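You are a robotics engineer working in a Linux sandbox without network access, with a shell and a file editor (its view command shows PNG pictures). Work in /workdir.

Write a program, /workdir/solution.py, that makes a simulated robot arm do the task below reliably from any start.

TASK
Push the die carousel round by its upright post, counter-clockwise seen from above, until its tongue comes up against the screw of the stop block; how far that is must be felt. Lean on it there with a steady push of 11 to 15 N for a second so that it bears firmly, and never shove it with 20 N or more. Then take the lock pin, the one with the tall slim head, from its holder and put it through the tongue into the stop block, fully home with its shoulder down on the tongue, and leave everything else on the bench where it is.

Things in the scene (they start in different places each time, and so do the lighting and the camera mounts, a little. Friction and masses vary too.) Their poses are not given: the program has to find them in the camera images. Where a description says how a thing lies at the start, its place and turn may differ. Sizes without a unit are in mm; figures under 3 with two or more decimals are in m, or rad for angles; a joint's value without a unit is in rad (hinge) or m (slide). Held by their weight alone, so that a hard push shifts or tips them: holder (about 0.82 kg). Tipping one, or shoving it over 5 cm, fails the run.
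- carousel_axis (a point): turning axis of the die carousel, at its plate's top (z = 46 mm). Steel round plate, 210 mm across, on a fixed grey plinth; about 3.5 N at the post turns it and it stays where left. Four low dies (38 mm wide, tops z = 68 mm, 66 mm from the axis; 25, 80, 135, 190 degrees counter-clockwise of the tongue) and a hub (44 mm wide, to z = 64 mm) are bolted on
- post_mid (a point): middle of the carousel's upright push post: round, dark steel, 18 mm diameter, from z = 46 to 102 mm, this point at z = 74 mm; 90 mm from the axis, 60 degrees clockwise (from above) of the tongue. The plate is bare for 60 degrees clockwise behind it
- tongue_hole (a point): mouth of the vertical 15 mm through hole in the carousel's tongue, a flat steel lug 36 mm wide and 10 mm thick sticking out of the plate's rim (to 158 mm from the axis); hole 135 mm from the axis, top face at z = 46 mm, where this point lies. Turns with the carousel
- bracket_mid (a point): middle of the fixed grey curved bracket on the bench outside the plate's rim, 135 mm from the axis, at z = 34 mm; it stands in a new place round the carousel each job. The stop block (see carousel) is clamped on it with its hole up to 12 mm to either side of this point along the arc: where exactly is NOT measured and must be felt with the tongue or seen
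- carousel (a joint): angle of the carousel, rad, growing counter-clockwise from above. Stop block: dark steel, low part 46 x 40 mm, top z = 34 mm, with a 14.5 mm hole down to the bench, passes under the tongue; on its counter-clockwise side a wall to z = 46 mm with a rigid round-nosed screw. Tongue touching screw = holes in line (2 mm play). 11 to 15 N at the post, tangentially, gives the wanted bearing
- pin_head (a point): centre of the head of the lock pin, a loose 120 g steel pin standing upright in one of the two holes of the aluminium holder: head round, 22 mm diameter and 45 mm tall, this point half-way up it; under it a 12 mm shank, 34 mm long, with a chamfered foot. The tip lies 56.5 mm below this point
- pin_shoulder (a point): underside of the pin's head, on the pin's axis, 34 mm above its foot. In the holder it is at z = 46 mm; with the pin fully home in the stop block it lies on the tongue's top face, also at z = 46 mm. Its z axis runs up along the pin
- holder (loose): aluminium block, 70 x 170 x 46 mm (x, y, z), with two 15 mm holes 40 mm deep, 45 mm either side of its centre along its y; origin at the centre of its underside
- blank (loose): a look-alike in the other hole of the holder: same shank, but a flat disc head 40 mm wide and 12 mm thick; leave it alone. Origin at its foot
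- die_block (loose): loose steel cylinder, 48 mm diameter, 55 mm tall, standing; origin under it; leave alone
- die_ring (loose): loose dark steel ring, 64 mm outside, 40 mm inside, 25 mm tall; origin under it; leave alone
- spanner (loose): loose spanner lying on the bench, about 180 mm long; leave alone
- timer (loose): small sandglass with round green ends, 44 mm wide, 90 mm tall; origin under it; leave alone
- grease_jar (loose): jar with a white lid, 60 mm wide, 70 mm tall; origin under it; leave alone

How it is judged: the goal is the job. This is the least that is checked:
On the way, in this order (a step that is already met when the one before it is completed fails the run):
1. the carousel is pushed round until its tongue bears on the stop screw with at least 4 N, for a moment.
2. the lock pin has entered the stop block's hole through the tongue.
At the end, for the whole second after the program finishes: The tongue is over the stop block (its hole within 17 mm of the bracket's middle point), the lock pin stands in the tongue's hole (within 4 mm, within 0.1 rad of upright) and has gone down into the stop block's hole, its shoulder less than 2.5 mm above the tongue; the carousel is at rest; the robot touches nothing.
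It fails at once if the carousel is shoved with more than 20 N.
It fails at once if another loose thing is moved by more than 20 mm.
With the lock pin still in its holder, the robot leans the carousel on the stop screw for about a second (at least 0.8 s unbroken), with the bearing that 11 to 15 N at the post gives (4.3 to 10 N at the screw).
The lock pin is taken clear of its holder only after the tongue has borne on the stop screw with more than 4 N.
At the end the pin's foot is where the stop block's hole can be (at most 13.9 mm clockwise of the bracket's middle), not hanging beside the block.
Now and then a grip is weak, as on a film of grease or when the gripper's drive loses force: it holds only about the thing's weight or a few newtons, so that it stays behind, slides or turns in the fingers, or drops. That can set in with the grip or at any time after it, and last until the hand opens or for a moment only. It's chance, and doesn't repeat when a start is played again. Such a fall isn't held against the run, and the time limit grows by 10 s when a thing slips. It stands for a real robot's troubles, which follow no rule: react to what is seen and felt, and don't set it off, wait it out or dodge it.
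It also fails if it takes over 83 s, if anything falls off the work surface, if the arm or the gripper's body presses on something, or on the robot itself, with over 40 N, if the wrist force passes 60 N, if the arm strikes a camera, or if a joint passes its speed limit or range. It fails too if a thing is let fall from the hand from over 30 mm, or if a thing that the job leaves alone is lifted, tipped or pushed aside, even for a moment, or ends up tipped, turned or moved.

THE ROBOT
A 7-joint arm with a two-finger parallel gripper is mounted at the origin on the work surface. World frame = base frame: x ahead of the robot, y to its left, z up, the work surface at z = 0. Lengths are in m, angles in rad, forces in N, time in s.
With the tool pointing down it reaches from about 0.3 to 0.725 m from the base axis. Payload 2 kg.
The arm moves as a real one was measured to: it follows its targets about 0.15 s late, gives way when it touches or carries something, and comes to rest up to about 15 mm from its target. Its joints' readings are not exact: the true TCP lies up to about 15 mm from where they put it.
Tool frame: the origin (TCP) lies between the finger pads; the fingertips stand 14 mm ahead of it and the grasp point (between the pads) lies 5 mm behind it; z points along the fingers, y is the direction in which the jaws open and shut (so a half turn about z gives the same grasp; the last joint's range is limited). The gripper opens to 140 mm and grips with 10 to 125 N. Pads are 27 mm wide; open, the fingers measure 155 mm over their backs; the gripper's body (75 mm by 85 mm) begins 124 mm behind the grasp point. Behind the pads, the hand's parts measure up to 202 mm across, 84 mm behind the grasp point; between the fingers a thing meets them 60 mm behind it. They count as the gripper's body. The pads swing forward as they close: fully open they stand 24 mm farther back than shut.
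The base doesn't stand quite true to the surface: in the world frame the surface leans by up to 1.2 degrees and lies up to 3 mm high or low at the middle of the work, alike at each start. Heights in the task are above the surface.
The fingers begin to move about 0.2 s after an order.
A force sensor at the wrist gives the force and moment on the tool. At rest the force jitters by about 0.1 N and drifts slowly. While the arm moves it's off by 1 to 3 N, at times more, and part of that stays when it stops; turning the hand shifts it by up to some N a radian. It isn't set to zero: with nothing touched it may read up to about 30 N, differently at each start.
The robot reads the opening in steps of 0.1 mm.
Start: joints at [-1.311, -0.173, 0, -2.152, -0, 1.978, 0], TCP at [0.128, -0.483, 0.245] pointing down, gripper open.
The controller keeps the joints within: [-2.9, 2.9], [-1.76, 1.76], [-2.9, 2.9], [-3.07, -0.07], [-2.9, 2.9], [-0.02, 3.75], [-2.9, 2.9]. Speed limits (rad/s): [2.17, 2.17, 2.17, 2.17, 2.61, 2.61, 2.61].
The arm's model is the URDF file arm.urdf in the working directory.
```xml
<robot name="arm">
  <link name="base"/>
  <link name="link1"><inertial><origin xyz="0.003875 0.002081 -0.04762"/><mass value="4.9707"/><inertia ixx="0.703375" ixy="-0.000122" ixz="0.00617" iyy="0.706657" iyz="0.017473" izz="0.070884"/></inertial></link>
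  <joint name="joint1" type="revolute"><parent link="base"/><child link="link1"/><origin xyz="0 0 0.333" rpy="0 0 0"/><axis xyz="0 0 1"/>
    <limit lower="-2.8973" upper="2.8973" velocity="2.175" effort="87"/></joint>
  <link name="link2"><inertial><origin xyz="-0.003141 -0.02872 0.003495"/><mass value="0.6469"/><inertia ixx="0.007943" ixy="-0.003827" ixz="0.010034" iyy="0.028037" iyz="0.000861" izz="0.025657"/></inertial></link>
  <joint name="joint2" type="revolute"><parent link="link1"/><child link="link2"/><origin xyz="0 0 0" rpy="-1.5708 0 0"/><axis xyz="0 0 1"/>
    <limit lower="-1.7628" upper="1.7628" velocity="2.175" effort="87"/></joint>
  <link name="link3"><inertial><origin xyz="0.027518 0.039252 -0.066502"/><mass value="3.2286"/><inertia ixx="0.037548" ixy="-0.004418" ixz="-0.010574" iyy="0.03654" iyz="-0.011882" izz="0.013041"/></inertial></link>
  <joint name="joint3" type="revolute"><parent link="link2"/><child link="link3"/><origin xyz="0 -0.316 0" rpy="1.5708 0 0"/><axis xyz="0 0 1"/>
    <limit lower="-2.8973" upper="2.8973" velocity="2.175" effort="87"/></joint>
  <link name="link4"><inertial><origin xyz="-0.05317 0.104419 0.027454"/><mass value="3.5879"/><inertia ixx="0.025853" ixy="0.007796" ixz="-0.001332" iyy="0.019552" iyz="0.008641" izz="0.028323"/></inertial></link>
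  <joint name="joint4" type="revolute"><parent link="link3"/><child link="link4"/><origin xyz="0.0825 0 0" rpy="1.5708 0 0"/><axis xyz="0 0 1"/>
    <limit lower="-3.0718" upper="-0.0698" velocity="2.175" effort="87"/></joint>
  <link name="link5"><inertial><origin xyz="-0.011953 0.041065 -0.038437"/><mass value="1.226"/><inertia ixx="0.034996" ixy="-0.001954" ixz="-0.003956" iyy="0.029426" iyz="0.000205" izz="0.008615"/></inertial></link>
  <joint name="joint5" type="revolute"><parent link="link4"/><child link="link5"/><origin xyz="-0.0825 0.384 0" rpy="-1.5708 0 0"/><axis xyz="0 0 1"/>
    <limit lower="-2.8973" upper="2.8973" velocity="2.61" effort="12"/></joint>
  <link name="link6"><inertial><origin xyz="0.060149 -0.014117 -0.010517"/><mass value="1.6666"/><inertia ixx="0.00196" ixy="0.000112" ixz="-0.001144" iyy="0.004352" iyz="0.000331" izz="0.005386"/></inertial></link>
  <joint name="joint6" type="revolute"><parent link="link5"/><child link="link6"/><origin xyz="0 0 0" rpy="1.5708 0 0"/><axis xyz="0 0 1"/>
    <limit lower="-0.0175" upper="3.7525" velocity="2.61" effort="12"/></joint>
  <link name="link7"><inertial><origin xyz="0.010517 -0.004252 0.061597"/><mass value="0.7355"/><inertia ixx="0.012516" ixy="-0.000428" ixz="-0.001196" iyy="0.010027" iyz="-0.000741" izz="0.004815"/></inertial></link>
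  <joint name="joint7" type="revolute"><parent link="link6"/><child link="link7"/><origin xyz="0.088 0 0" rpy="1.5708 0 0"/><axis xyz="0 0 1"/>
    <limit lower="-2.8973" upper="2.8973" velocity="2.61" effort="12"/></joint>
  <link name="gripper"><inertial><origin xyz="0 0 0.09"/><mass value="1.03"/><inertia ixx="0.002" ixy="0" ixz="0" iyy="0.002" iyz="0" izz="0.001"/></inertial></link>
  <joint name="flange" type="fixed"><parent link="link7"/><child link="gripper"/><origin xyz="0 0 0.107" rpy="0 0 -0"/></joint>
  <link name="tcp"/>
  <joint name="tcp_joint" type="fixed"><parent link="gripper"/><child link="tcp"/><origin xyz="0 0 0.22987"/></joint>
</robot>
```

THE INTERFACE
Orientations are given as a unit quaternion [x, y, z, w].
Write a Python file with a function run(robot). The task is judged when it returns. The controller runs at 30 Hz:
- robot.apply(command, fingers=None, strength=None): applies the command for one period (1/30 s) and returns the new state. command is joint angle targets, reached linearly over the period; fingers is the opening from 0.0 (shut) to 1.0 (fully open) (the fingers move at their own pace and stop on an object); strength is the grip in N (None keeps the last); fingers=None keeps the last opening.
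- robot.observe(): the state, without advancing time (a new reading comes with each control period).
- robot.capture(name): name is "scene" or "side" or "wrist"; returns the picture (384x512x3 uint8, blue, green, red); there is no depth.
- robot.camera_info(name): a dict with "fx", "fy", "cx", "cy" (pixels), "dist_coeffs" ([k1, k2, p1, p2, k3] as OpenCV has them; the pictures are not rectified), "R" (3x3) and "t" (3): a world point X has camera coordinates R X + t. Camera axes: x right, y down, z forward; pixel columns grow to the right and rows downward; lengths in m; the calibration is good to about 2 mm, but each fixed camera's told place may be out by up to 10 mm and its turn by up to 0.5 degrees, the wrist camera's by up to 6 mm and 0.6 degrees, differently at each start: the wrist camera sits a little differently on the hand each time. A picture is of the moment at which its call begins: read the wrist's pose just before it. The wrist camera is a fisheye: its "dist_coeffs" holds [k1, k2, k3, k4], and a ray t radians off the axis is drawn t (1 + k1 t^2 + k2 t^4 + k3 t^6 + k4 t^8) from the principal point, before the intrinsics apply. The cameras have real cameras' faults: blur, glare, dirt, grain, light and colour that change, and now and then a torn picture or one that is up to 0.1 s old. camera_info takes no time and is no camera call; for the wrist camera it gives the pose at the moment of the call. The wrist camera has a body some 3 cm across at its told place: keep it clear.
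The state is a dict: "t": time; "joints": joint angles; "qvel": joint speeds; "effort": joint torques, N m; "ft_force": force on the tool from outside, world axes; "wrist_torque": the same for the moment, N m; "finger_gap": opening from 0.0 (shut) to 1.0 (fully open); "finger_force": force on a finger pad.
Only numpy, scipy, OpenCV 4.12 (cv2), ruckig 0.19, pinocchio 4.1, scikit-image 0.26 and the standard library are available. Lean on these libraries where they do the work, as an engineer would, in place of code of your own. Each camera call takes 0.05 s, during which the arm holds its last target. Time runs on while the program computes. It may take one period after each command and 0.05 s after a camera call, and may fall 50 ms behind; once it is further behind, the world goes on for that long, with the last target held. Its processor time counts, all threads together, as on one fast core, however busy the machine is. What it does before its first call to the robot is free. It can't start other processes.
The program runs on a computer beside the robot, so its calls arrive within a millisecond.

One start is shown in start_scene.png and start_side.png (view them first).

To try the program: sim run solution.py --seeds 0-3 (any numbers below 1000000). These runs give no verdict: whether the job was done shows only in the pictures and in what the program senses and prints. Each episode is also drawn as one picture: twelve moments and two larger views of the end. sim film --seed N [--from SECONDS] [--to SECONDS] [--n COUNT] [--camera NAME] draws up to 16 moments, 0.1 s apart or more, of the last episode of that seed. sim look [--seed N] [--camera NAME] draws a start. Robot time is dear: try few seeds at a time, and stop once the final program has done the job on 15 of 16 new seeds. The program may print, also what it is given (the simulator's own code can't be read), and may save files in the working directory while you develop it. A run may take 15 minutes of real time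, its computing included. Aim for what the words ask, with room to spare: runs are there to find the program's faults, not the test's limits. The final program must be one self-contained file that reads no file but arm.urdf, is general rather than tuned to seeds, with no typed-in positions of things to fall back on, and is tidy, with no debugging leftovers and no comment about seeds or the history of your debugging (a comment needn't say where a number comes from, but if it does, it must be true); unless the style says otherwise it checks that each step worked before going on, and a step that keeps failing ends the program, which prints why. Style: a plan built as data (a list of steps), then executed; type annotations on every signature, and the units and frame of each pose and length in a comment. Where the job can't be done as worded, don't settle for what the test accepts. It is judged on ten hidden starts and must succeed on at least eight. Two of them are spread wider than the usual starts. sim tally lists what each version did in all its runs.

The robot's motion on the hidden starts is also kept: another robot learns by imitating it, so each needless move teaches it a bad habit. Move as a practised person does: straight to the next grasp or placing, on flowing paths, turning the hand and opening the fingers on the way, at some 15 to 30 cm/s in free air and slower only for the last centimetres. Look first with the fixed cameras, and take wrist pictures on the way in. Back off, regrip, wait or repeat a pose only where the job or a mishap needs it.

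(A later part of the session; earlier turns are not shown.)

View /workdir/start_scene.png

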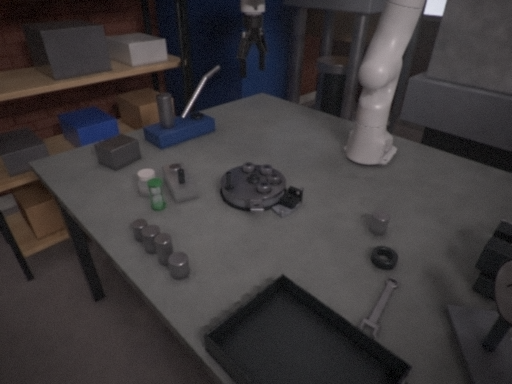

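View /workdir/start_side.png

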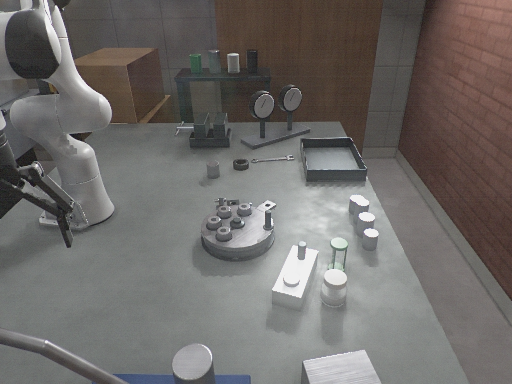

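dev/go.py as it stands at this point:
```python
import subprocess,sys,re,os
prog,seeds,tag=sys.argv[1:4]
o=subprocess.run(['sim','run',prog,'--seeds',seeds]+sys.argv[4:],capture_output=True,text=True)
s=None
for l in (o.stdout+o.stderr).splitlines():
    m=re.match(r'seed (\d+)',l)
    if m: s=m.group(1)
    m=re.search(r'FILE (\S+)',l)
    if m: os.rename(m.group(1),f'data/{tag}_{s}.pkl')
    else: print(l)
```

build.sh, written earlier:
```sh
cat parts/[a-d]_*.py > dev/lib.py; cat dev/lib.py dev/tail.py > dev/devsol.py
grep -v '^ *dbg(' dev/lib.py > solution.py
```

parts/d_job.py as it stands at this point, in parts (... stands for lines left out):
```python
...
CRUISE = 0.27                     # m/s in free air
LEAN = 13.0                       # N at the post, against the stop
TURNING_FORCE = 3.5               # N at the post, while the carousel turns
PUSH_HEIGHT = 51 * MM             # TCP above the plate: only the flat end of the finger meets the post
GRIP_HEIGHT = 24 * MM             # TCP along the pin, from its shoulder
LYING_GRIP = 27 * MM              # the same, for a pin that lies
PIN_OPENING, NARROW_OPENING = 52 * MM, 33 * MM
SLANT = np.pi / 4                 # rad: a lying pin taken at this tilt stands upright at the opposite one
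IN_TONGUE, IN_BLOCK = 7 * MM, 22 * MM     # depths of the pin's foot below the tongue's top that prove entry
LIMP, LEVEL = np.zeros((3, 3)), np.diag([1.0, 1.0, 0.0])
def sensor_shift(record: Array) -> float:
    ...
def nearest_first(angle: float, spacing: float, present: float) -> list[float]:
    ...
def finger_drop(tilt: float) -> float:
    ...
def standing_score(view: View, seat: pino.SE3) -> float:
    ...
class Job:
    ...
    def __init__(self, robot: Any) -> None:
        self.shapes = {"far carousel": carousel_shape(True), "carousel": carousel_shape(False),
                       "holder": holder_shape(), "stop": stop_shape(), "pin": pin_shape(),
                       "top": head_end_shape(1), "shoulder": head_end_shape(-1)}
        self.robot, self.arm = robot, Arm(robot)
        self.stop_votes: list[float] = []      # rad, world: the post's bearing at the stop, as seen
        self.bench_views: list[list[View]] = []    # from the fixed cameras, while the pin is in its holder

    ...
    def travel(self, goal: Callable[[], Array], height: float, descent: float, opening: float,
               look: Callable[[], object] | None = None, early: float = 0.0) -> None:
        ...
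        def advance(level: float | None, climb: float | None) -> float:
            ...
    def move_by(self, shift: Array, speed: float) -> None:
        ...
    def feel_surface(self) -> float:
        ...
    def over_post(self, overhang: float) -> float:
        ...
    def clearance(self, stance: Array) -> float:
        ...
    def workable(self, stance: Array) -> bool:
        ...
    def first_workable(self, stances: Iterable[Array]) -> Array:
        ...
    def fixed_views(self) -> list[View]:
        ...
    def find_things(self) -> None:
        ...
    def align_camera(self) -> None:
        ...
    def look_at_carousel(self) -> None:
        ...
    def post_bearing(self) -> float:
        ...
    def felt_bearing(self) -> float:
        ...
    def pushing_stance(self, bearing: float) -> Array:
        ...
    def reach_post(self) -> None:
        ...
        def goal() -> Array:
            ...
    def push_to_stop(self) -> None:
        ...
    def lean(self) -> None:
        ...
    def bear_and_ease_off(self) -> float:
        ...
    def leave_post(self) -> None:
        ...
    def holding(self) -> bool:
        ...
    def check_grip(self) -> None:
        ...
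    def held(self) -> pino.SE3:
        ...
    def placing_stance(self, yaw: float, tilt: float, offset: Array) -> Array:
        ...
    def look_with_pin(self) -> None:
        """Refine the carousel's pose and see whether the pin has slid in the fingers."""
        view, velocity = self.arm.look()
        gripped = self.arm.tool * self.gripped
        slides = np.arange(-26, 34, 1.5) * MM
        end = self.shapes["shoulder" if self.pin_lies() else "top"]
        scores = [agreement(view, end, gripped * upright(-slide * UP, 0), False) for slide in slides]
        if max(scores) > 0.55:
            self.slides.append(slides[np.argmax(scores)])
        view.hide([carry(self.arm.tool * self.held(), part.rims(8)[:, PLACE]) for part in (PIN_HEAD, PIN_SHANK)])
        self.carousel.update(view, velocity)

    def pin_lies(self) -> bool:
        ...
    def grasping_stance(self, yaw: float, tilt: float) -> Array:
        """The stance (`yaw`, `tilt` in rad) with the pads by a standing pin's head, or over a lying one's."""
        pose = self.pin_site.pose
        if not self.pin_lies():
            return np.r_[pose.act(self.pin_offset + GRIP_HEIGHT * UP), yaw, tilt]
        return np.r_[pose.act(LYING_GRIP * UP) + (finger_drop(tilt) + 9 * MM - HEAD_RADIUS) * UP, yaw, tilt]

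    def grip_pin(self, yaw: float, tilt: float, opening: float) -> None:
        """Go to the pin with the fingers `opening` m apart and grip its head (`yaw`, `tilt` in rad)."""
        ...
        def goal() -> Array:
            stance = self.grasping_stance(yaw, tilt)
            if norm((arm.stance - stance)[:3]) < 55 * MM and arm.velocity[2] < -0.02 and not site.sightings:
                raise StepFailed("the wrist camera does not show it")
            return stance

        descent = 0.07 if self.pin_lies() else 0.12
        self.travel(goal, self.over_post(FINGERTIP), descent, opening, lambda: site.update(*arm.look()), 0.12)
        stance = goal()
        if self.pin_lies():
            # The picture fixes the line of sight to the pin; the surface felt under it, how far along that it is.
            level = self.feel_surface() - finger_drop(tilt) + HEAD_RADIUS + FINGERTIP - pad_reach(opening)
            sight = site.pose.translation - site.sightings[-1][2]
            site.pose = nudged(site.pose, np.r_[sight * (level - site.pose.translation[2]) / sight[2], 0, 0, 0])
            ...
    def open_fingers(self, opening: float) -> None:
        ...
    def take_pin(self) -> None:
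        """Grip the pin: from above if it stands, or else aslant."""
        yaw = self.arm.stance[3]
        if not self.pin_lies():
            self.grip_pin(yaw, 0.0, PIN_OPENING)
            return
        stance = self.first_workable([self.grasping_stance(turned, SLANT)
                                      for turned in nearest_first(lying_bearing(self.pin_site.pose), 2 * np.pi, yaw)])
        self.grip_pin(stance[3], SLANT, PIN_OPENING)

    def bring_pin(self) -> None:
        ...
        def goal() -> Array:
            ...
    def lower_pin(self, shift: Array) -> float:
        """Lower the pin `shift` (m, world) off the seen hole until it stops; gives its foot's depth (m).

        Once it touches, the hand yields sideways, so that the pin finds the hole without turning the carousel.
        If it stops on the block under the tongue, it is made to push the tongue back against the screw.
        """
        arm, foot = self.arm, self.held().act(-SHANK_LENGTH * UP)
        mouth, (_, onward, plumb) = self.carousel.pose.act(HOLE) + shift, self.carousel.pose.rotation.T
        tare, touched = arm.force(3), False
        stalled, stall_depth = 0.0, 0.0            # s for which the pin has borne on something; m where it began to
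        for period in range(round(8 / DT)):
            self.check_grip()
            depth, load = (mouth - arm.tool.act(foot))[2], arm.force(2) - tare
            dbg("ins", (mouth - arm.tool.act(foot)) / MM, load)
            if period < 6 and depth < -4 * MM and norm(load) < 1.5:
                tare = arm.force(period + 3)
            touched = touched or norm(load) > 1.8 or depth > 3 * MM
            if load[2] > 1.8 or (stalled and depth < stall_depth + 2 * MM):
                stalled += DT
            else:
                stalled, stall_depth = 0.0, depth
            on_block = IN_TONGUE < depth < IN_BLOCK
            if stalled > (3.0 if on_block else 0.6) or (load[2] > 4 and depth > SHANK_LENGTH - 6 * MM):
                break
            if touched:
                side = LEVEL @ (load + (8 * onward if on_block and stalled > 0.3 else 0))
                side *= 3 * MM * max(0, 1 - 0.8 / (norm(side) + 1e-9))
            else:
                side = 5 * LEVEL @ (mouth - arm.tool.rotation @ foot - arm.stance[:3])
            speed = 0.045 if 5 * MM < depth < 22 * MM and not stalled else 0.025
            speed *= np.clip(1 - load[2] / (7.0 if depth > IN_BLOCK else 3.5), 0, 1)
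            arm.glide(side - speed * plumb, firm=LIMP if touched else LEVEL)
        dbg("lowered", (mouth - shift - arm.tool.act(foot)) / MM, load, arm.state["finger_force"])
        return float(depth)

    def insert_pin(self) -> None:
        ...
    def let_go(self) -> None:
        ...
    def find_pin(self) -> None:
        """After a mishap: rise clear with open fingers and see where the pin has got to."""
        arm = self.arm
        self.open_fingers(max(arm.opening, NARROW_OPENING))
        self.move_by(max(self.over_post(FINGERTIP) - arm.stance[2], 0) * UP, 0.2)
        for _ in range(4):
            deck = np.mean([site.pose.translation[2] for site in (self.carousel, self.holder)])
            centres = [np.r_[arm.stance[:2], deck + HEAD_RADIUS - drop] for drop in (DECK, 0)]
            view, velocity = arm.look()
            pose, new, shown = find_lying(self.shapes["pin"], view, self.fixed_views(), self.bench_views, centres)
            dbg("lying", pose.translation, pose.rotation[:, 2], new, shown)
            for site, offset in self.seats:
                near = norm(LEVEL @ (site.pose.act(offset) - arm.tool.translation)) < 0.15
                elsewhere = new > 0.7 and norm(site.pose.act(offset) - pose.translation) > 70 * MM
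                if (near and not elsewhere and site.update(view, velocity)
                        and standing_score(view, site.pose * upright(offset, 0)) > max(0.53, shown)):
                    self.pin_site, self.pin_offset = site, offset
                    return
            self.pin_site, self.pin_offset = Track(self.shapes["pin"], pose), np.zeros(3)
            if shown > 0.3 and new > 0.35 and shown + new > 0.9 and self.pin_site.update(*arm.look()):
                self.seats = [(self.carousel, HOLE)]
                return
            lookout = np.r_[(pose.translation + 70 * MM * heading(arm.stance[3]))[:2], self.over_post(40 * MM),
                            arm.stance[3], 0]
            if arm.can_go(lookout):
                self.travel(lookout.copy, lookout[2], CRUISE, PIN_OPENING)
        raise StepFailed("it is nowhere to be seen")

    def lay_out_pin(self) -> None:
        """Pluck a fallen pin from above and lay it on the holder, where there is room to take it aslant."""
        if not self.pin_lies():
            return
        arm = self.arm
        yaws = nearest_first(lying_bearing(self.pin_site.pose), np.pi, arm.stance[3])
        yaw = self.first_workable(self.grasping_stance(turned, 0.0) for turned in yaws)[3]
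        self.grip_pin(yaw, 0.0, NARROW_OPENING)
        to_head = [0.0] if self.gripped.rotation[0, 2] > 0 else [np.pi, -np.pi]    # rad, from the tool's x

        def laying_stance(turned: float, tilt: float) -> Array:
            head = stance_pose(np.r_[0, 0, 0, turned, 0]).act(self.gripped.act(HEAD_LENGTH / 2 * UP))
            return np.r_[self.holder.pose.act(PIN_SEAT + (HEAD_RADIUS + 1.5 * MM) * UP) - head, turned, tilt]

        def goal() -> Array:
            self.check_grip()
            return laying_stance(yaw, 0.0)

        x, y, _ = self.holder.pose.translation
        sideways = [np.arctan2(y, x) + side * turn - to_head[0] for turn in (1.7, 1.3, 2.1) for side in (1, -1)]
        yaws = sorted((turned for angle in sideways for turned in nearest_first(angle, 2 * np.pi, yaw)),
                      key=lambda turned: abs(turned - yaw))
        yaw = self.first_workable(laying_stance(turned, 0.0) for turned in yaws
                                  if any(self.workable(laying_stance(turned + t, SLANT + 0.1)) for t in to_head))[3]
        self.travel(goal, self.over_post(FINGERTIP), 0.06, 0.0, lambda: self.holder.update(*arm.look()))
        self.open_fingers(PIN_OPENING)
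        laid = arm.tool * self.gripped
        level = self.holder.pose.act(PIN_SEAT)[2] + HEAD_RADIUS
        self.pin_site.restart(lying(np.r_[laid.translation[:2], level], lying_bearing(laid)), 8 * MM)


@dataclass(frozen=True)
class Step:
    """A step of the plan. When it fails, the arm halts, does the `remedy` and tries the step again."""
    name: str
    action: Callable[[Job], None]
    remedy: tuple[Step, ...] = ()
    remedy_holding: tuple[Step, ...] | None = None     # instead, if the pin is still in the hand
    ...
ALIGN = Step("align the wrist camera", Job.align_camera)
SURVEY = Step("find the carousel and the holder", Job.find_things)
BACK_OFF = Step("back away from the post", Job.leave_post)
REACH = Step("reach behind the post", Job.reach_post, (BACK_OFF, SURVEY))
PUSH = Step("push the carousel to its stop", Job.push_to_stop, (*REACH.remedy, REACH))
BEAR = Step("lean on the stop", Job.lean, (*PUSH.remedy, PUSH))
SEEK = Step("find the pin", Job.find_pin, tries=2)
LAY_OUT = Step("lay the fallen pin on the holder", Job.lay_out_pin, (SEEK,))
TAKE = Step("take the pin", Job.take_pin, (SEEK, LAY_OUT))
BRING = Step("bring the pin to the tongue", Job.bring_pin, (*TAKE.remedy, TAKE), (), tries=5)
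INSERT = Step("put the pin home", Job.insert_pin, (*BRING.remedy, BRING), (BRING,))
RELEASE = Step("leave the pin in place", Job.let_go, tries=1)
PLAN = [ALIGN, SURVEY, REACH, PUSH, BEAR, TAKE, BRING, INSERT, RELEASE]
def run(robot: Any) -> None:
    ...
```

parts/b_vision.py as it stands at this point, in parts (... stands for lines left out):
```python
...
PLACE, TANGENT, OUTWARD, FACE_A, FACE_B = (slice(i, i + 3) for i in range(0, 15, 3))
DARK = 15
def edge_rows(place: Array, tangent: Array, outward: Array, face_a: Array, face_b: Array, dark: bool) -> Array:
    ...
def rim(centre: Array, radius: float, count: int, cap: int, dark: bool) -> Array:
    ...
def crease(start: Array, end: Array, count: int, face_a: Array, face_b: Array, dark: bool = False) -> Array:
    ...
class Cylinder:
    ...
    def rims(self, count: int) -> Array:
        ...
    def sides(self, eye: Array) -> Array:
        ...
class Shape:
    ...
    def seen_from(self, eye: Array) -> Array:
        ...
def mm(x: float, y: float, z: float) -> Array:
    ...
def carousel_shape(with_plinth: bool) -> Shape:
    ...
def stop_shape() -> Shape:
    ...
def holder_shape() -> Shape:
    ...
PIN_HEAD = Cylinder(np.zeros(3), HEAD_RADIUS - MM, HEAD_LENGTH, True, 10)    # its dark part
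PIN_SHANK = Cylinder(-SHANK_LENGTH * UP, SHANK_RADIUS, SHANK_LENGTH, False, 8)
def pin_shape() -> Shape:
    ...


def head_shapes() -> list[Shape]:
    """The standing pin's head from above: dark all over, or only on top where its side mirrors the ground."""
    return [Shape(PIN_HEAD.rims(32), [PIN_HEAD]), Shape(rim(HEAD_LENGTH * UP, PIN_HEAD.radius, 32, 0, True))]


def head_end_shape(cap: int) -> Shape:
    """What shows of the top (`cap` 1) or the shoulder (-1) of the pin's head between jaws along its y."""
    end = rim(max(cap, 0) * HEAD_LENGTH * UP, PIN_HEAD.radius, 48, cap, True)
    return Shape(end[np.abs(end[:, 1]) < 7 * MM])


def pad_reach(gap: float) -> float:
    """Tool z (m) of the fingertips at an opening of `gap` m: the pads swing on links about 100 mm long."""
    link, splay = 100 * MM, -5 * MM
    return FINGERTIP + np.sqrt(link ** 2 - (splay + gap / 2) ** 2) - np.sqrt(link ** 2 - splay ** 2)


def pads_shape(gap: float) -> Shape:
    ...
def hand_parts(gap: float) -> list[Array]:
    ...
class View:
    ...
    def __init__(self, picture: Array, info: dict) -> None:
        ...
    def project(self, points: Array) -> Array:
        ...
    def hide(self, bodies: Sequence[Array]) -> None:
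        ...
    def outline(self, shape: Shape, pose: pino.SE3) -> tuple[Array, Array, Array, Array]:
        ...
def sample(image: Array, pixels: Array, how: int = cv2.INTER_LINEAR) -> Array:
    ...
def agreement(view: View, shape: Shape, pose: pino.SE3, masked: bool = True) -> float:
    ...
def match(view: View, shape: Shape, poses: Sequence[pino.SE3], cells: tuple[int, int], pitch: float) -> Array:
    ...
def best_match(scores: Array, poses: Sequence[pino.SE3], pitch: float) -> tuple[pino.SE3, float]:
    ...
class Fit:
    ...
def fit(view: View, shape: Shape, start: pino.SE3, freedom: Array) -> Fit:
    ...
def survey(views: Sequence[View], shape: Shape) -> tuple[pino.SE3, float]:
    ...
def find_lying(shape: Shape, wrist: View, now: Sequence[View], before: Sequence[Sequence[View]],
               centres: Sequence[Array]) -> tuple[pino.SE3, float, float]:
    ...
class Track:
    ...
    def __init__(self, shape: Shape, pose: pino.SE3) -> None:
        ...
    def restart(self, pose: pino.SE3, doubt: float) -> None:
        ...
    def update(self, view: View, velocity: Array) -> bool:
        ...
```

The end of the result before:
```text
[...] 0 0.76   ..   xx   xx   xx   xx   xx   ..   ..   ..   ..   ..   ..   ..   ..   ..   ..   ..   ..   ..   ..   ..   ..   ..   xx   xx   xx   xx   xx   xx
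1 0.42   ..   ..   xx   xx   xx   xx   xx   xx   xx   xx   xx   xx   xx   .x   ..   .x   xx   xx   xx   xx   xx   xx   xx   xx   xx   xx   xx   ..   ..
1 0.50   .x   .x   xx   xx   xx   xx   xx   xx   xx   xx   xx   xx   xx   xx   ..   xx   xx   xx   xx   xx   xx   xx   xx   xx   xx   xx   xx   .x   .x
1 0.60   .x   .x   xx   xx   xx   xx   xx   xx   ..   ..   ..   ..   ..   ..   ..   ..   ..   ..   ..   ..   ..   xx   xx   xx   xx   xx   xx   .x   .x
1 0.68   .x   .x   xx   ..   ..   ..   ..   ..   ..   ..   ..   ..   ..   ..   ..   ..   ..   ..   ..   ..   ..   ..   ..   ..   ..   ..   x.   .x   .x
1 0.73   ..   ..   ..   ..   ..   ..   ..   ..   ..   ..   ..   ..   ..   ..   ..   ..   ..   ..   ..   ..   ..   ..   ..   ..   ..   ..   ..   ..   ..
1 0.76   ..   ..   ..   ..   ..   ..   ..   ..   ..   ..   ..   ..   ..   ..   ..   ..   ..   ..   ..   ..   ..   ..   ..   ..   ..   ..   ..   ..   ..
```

```bash
cd /workdir; python3 - <<'E'
def between(s,a,b,new): i=s.index(a);j=s.index(b,i) if b else len(s);return s[:i]+new+s[j:]
def rep(s,a,b): assert a in s,a; return s.replace(a,b)
p='parts/d_job.py';s=open(p).read()
s=between(s,"        to_head = [0.0]","@dataclass(frozen",'''        to_head = 0.0 if self.gripped.rotation[0, 2] > 0 else np.pi                # rad, from the tool's x

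        def laying_stance(turned: float, tilt: float) -> Array:
            head = stance_pose(np.r_[0, 0, 0, turned, 0]).act(self.gripped.act(HEAD_LENGTH / 2 * UP))
            return np.r_[self.holder.pose.act(PIN_SEAT + (HEAD_RADIUS + 1.5 * MM) * UP) - head, turned, tilt]

        def goal() -> Array:
            self.check_grip()
            return laying_stance(yaw, 0.0)

        # The slanted hand leans over the head: sideways to the arm's reach, and away from the carousel.
        x, y, _ = self.holder.pose.translation
        bearing = max(np.arctan2(y, x) + np.array([-1.8, 1.8]), key=lambda b: self.clearance(laying_stance(b, SLANT)))
        yaw = self.first_workable(laying_stance(turned, 0.0)
                                  for turned in nearest_first(bearing - to_head, 2 * np.pi, bearing))[3]
        self.travel(goal, self.over_post(FINGERTIP), 0.07, 0.0, lambda: self.holder.update(*arm.look()))
        self.open_fingers(PIN_OPENING)
        laid = arm.tool * self.gripped
        level = self.holder.pose.act(PIN_SEAT)[2] + HEAD_RADIUS
        self.pin_site.restart(lying(np.r_[laid.translation[:2], level], lying_bearing(laid)), 8 * MM)
        if to_head:
            turned = np.r_[arm.stance[:2], self.over_post(FINGERTIP), bearing, 0]
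            self.travel(turned.copy, turned[2], CRUISE, PIN_OPENING, early=0.2)


''')
s=rep(s,'''sideways to the arm's reach, and away from the carousel.
        x, y, _ = self.holder.pose.translation
        bearing = max(np.arctan2(y, x) + np.array([-1.8, 1.8]), key=lambda b: self.clearance(laying_stance(b, SLANT)))
''','''sideways to the arm's reach, towards the bench's known middle.
        x, y, _ = self.holder.pose.translation
        bearing = np.arctan2(y, x) - np.copysign(1.8, y)
''')
open(p,'w').write(s)
E
sh dev/build.sh;  python3 dev/go.py dev/injsol.py 18-21 r | grep -vE "mount|stop \[|survey|printed|felt"
```

```text
seed 18: ran (23.34 s, 3.17 s of it while the program computed)
  peaks (forces smoothed over 0.04 s; joint_speed as a share of its limit): {'wrist_N': 13.44, 'joint_speed': 0.39}
    MODE drop 1.4439803157697093
    8.65 lean 13.737 [-6.52  12.124  0.981] [-0.197 10.669 -1.942]
    11.53 grip 19.550 58.666 [-0.275 -0.321  0.846] [ 0.005  0.011 -1.   ] 0.478
    13.6 s: could not bring the pin to the tongue: it slipped out of the fingers.
    14.45 lying [ 0.511 -0.09   0.055] [-0. -1.  0.] 0.507 0.320
    14.45 stands 0.250 0.000
    15.51 lying [ 0.545 -0.09   0.056] [-0.866  0.5    0.   ] 0.432 0.349
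    15.51 stands 0.246 0.321
    16.46 lying [ 0.511 -0.093  0.056] [-0.259 -0.966  0.   ] 0.550 0.286
    16.46 stands 0.277 0.299
    17.41 lying [ 0.514 -0.073  0.056] [-0.259 -0.966  0.   ] 0.539 0.240
    17.41 stands 0.247 0.388
    18.1 s: could not find the pin: it is nowhere to be seen.
    18.32 lying [ 0.508 -0.101  0.056] [-0. -1.  0.] 0.469 0.322
    18.32 stands 0.188 0.327
    19.25 lying [ 0.514 -0.073  0.056] [-0.259 -0.966  0.   ] 0.616 0.251
    19.25 stands 0.300 0.350
    20.15 lying [ 0.508 -0.092  0.056] [-0. -1.  0.] 0.534 0.313
    20.15 stands 0.195 0.337
    21.02 lying [ 0.514 -0.072  0.056] [-0.259 -0.966  0.   ] 0.621 0.235
    21.02 stands 0.262 0.391
    21.7 s: could not find the pin: it is nowhere to be seen.
    No tries are left for this step: giving up.
seed 19: ran (35.23 s, 1.08 s of it while the program computed)
  peaks (forces smoothed over 0.04 s; joint_speed as a share of its limit): {'wrist_N': 13.51, 'joint_speed': 0.49}
    MODE drop 0.8807420988642198
    8.87 lean 13.426 [-2.9   13.139  0.908] [ 1.192 10.636 -1.867]
    12.22 grip 19.320 58.826 [ 0.061 -0.377  0.586] [ 0.017 -0.016 -1.   ] 0.192
    13.7 s: could not bring the pin to the tongue: it slipped out of the fingers.
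    14.57 lying [ 0.447 -0.257  0.012] [0.259 0.966 0.   ] 1.060 0.515
    18.57 grip 19.665 32.507 [-4.068  1.558  3.316] [ 0.999 -0.033  0.002] 1.400
    25.21 grip 18.055 59.934 [ 8.089 -3.045  2.782] [ 0.707  0.045 -0.706] 0.990
    29.16 over 1.740 -0.787 [ 2.5 31.  29.5  4.  32.5 32.5  1. ] 6
    32.26 lowered [-2.554 -1.618 67.101] [-0.823 -1.252  4.711] 59.770
    33.44 stands 0.206 -0.242
    33.49 stands 0.214 -0.224
    33.54 stands 0.195 -0.233
    33.5 s: could not leave the pin in place: the pin is not seen standing in the tongue.
    No tries are left for this step: giving up.
seed 20: ran (38.08 s, 1.43 s of it while the program computed)
  peaks (forces smoothed over 0.04 s; joint_speed as a share of its limit): {'wrist_N': 13.24, 'joint_speed': 0.48}
    MODE drop 0.7300071122144672
    8.50 lean 13.322 [-5.524 12.163  0.523] [-2.861  9.983 -2.021]
    11.07 grip 19.435 59.154 [-0.167 -0.517  1.011] [ 0.009 -0.002 -1.   ] 0.392
    12.4 s: could not bring the pin to the tongue: it slipped out of the fingers.
    13.30 lying [ 0.582 -0.289  0.011] [0. 1. 0.] 0.778 0.528
    17.41 grip 19.665 33.364 [-3.933  3.075  3.406] [1.    0.011 0.002] 1.649
    20.0 s: could not lay the fallen pin on the holder: the hand met something on its way.
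    21.39 lying [ 0.56  -0.407  0.056] [0.5   0.866 0.   ] 0.691 0.546
    23.35 grip 19.665 33.376 [-5.621  0.295  3.582] [ 1.    -0.007  0.002] 1.132
    29.28 grip 17.940 59.973 [ 8.388 -2.259  2.468] [ 0.707  0.028 -0.707] 1.163
    33.42 over 0.913 -0.786 [1. 1. 1. 1. 1. 1. 1. 1. 1. 1.] 11
    35.15 lowered [-1.953  0.323 29.58 ] [-0.648 -0.128  4.52 ] 59.891
    36.30 stands 0.763 0.444
    36.3 s: the carousel is on its stop and the lock pin is home.
seed 21: ran (19.42 s, 3.09 s of it while the program computed)
  peaks (forces smoothed over 0.04 s; joint_speed as a share of its limit): {'wrist_N': 13.76, 'joint_speed': 0.4}
    MODE drop 2.104635236011425
    7.53 lean 13.185 [ 6.867 11.399  1.679] [10.719  4.695 -2.369]
    10.14 grip 19.435 58.903 [-0.705 -0.245  0.888] [ 0.021 -0.011 -1.   ] -0.631
    12.9 s: could not bring the pin to the tongue: it slipped out of the fingers.
    14.12 lying [0.837 0.039 0.011] [-0.5   -0.866  0.   ] 0.794 0.298
    14.55 lying [0.837 0.039 0.011] [-0.5   -0.866  0.   ] 0.730 0.286
    14.98 lying [0.837 0.039 0.011] [-0.5   -0.866  0.   ] 0.783 0.285
    15.42 lying [0.829 0.047 0.011] [-0.5   -0.866  0.   ] 0.719 0.323
    15.8 s: could not find the pin: it is nowhere to be seen.
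    15.94 lying [0.829 0.047 0.011] [-0.5   -0.866  0.   ] 0.774 0.324
    16.48 lying [0.829 0.047 0.011] [-0.5   -0.866  0.   ] 0.736 0.321
    16.96 lying [0.829 0.047 0.011] [-0.5   -0.866  0.   ] 0.748 0.321
    17.45 lying [0.829 0.047 0.011] [-0.5   -0.866  0.   ] 0.752 0.323
    17.8 s: could not find the pin: it is nowhere to be seen.
    No tries are left for this step: giving up.
seed 18 drawn, picture: /workdir/pics/film_49_18.png
seed 19 drawn, picture: /workdir/pics/film_49_19.png
seed 20 drawn, picture: /workdir/pics/film_49_20.png
seed 21 drawn, picture: /workdir/pics/film_49_21.png
4 run
```

```bash
cd /workdir; python3 - <<'E'
def between(s,a,b,new): i=s.index(a);j=s.index(b,i) if b else len(s);return s[:i]+new+s[j:]
def rep(s,a,b): assert a in s,a; return s.replace(a,b)
p='parts/b_vision.py';s=open(p).read()
s=between(s,"def head_end_shape","def pad_reach",'''def crown_shape() -> Shape:
    """What shows of the top of the pin's head between jaws that close along its y."""
    top = rim(HEAD_LENGTH * UP, PIN_HEAD.radius, 48, 1, True)
    return Shape(top[np.abs(top[:, 1]) < 7 * MM])


''')
open(p,'w').write(s)
p='parts/d_job.py';s=open(p).read()
s=rep(s,'"pin": pin_shape(),\n                       "top": head_end_shape(1), "shoulder": head_end_shape(-1)}','"pin": pin_shape(), "crown": crown_shape()}')
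s=between(s,"        gripped = self.arm.tool * self.gripped\n","        view.hide([carry(self.arm.tool * self.held()",'''        if not self.pin_lies():
            gripped, slides = self.arm.tool * self.gripped, np.arange(-26, 34, 1.5) * MM
            scores = [agreement(view, self.shapes["crown"], gripped * upright(-s * UP, 0), False) for s in slides]
            if max(scores) > 0.55:
                self.slides.append(slides[np.argmax(scores)])
''')
s=rep(s,"whether the pin has slid in the fingers","whether a pin gripped from above has slid in the fingers")
s=rep(s,"(HEAD_RADIUS + 1.5 * MM)","(HEAD_RADIUS + 12 * MM)")
s=rep(s,"        self.open_fingers(PIN_OPENING)\n        laid =","        self.feel_surface()\n        self.open_fingers(PIN_OPENING)\n        laid =")
s=rep(s,"""        level = self.holder.pose.act(PIN_SEAT)[2] + HEAD_RADIUS
        self.pin_site.restart(lying(np.r_[laid.translation[:2], level], lying""","""        self.pin_site.restart(lying(laid.translation, lying""")
s=rep(s,"            on_block = IN","""            if depth > SHANK_LENGTH + 9 * MM and not stalled:
                raise StepFailed("its shoulder met nothing")
            on_block = IN""")
s=rep(s,"""            if arm.can_go(lookout):
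                self.travel(lookout.copy, lookout[2], CRUISE, PIN_OPENING)
        raise StepFailed("it is nowhere to be seen")""","""            if not arm.can_go(lookout):
                break
            self.travel(lookout.copy, lookout[2], CRUISE, PIN_OPENING)
        raise StepFailed("it is not clearly seen within reach")""")
open(p,'w').write(s)
E
sh dev/build.sh; for m in "stay 22-23" "off 24-26" "late 27-28"; do set -- $m; echo "[\"$1\"]" > dev/modes.json;  python3 dev/go.py dev/injsol.py $2 r | grep -vE "mount|stop \[|survey|printed|drawn"; done
```

```text
seed 22: ran (23.96 s, 1.02 s of it while the program computed)
  peaks (forces smoothed over 0.04 s; joint_speed as a share of its limit): {'wrist_N': 13.18, 'joint_speed': 0.38}
    MODE stay 0
    6.58 felt 88.590 2.259 4.040 0.133
    9.02 lean 13.212 [-7.43  10.984 -1.471] [-9.236 11.584  2.544]
    12.57 grip 19.205 59.165 [-0.434 -0.447  1.018] [ 0.019 -0.001 -1.   ] 0.693
    13.2 s: could not bring the pin to the tongue: it slipped out of the fingers.
    14.02 lying [ 0.483 -0.394  0.012] [0.259 0.966 0.   ] 0.270 0.268
    14.02 stands 0.848 0.741
    15.80 grip 19.320 59.257 [ 0.192 -0.445  0.348] [ 0.021  0.01  -1.   ] 0.693
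    19.58 over 0.693 0.000 [-2.  -0.5 -0.5 -0.5 -0.5 -0.5 -0.5] 6
    21.22 lowered [ 0.828  0.06  32.89 ] [-0.738 -0.014  4.605] 60.408
    22.37 stands 0.693 0.631
    22.4 s: the carousel is on its stop and the lock pin is home.
seed 23: ran (23.47 s, 1.02 s of it while the program computed)
  peaks (forces smoothed over 0.04 s; joint_speed as a share of its limit): {'wrist_N': 12.9, 'joint_speed': 0.39}
    MODE stay 0
    6.34 felt 78.869 -0.115 3.132 -1.003
    8.61 lean 13.407 [-4.903 12.564  0.047] [ 0.728 10.973  0.438]
    11.89 grip 18.975 59.432 [-0.682 -0.381  0.4  ] [ 0.014 -0.016 -1.   ] 0.301
    12.5 s: could not bring the pin to the tongue: it slipped out of the fingers.
    13.31 lying [ 0.498 -0.604  0.015] [-0.966  0.259  0.   ] 0.172 0.487
    13.31 stands 0.852 0.810
    15.02 grip 18.860 59.337 [-0.414 -0.017  0.729] [ 0.015 -0.012 -1.   ] 0.301
    18.77 over 0.301 0.000 [ 2.5  2.5 -0.5  2.5  2.5  2.5  2.5] 7
    20.73 lowered [ 2.478 -0.137 24.405] [-1.498  0.236  5.782] 59.945
    21.88 stands 0.798 0.681
    21.9 s: the carousel is on its stop and the lock pin is home.
2 run
seed 24: ran (22.79 s, 1.02 s of it while the program computed)
  peaks (forces smoothed over 0.04 s; joint_speed as a share of its limit): {'wrist_N': 13.33, 'joint_speed': 0.4}
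    MODE off 1000000000.0
    6.60 felt 96.621 0.430 4.980 0.835
    8.80 lean 13.144 [-6.562 11.463  0.917] [ 0.734 10.76  -0.859]
    11.72 grip 18.745 59.382 [-0.291 -0.335  0.993] [ 0.011  0.    -1.   ] 0.463
    off [-0.171  4.948  0.   ]
    12.3 s: could not bring the pin to the tongue: it slipped out of the fingers.
    13.10 lying [ 0.483 -0.098  0.016] [ 0.966 -0.259  0.   ] 0.364 0.463
    13.10 stands 0.817 0.892
    14.72 grip 18.745 59.281 [-0.206 -0.344  0.798] [ 0.01   0.002 -1.   ] 0.463
    18.04 over 0.463 0.000 [4.  5.5 2.5 2.5 2.5 2.5 4. ] 7
    20.04 lowered [-1.804  0.449 25.303] [-0.668 -0.384  5.467] 59.873
    21.23 stands 0.784 0.843
    21.2 s: the carousel is on its stop and the lock pin is home.
seed 25: ran (18.97 s, 0.74 s of it while the program computed)
  peaks (forces smoothed over 0.04 s; joint_speed as a share of its limit): {'wrist_N': 12.95, 'joint_speed': 0.4}
    MODE off 1000000000.0
    6.42 felt 95.843 0.262 3.835 0.011
    8.76 lean 13.027 [-9.993  8.368  0.598] [-8.5    8.664  0.408]
    11.54 grip 19.550 58.899 [ 0.061 -0.204  0.449] [ 0.008  0.007 -1.   ] 0.837
    off [ 3.891 -0.589  0.   ]
    14.56 over 0.837 0.000 [5.5 4.  5.5 4.  4.  4.  4. ] 7
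    16.29 lowered [-1.38   0.008 34.137] [-0.77   0.077  5.731] 63.727
    17.41 stands 0.781 0.696
    17.4 s: the carousel is on its stop and the lock pin is home.
seed 26: ran (18.86 s, 0.79 s of it while the program computed)
  peaks (forces smoothed over 0.04 s; joint_speed as a share of its limit): {'wrist_N': 13.33, 'joint_speed': 0.39}
    MODE off 1000000000.0
    6.47 felt 49.215 -1.840 4.034 0.082
    8.84 lean 13.551 [-10.223   8.931   0.232] [-5.306  9.284 -0.674]
    11.53 grip 19.320 58.652 [-0.122 -0.532  0.82 ] [ 0.017 -0.007 -1.   ] 0.861
    off [0.957 3.145 0.   ]
    14.31 over 0.861 0.000 [-2. -2. -2. -2. -2. -2.] 5
    16.14 lowered [-1.011 -0.212 33.829] [-1.389 -0.13   6.633] 60.181
    17.29 stands 0.676 0.431
    17.3 s: the carousel is on its stop and the lock pin is home.
3 run
seed 27: ran (21.87 s, 1.02 s of it while the program computed)
  peaks (forces smoothed over 0.04 s; joint_speed as a share of its limit): {'wrist_N': 14.02, 'joint_speed': 0.39}
    MODE late 1000000000.0
    6.33 felt 51.188 1.308 3.834 -0.149
    8.62 lean 13.422 [-7.725 11.154  0.747] [-0.424 11.245 -1.625]
    11.94 grip 19.435 58.783 [-0.107 -0.248  0.737] [ 0.013  0.013 -1.   ] 0.518
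    15.62 over 0.518 0.000 [-3.5 -3.5 -2.  -3.5 -3.5 -3.5 -3.5] 7
    16.3 s: could not put the pin home: it slipped out of the fingers.
    17.34 lying [0.587 0.141 0.058] [0. 1. 0.] 0.718 0.233
    17.34 stands 0.720 0.678
    18.89 grip 19.320 59.314 [-0.118  0.142  0.895] [ 0.01  -0.004 -1.   ] 0.518
    19.18 lowered [-0.191  0.103 34.772] [-1.891 -0.53   4.099] 59.956
    20.29 stands 0.673 0.673
    20.3 s: the carousel is on its stop and the lock pin is home.
seed 28: ran (20.89 s, 1.02 s of it while the program computed)
  peaks (forces smoothed over 0.04 s; joint_speed as a share of its limit): {'wrist_N': 12.95, 'joint_speed': 0.4}
    MODE late 1000000000.0
    6.28 felt 73.581 2.278 3.844 -0.489
    8.54 lean 12.701 [-2.433 12.493 -0.08 ] [ 1.631 10.251  0.785]
    11.12 grip 19.205 59.112 [-0.751 -0.083  0.887] [ 0.022 -0.018 -1.   ] 0.169
    14.24 over 0.169 0.000 [-2.  -2.  -3.5 -2.  -2.  -2. ] 7
    14.9 s: could not put the pin home: it slipped out of the fingers.
    15.99 lying [0.532 0.149 0.059] [0.866 0.5   0.   ] 0.703 0.190
    15.99 stands 0.611 0.662
    17.54 grip 19.435 59.350 [-0.158  0.614  0.891] [ 0.015 -0.012 -1.   ] 0.169
    18.12 lowered [-2.794 -1.112 42.32 ] [-0.631  0.216  6.471] 5.814
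    19.24 stands 0.474 0.504
    19.29 stands 0.449 0.533
    19.3 s: the carousel is on its stop and the lock pin is home.
2 run
```

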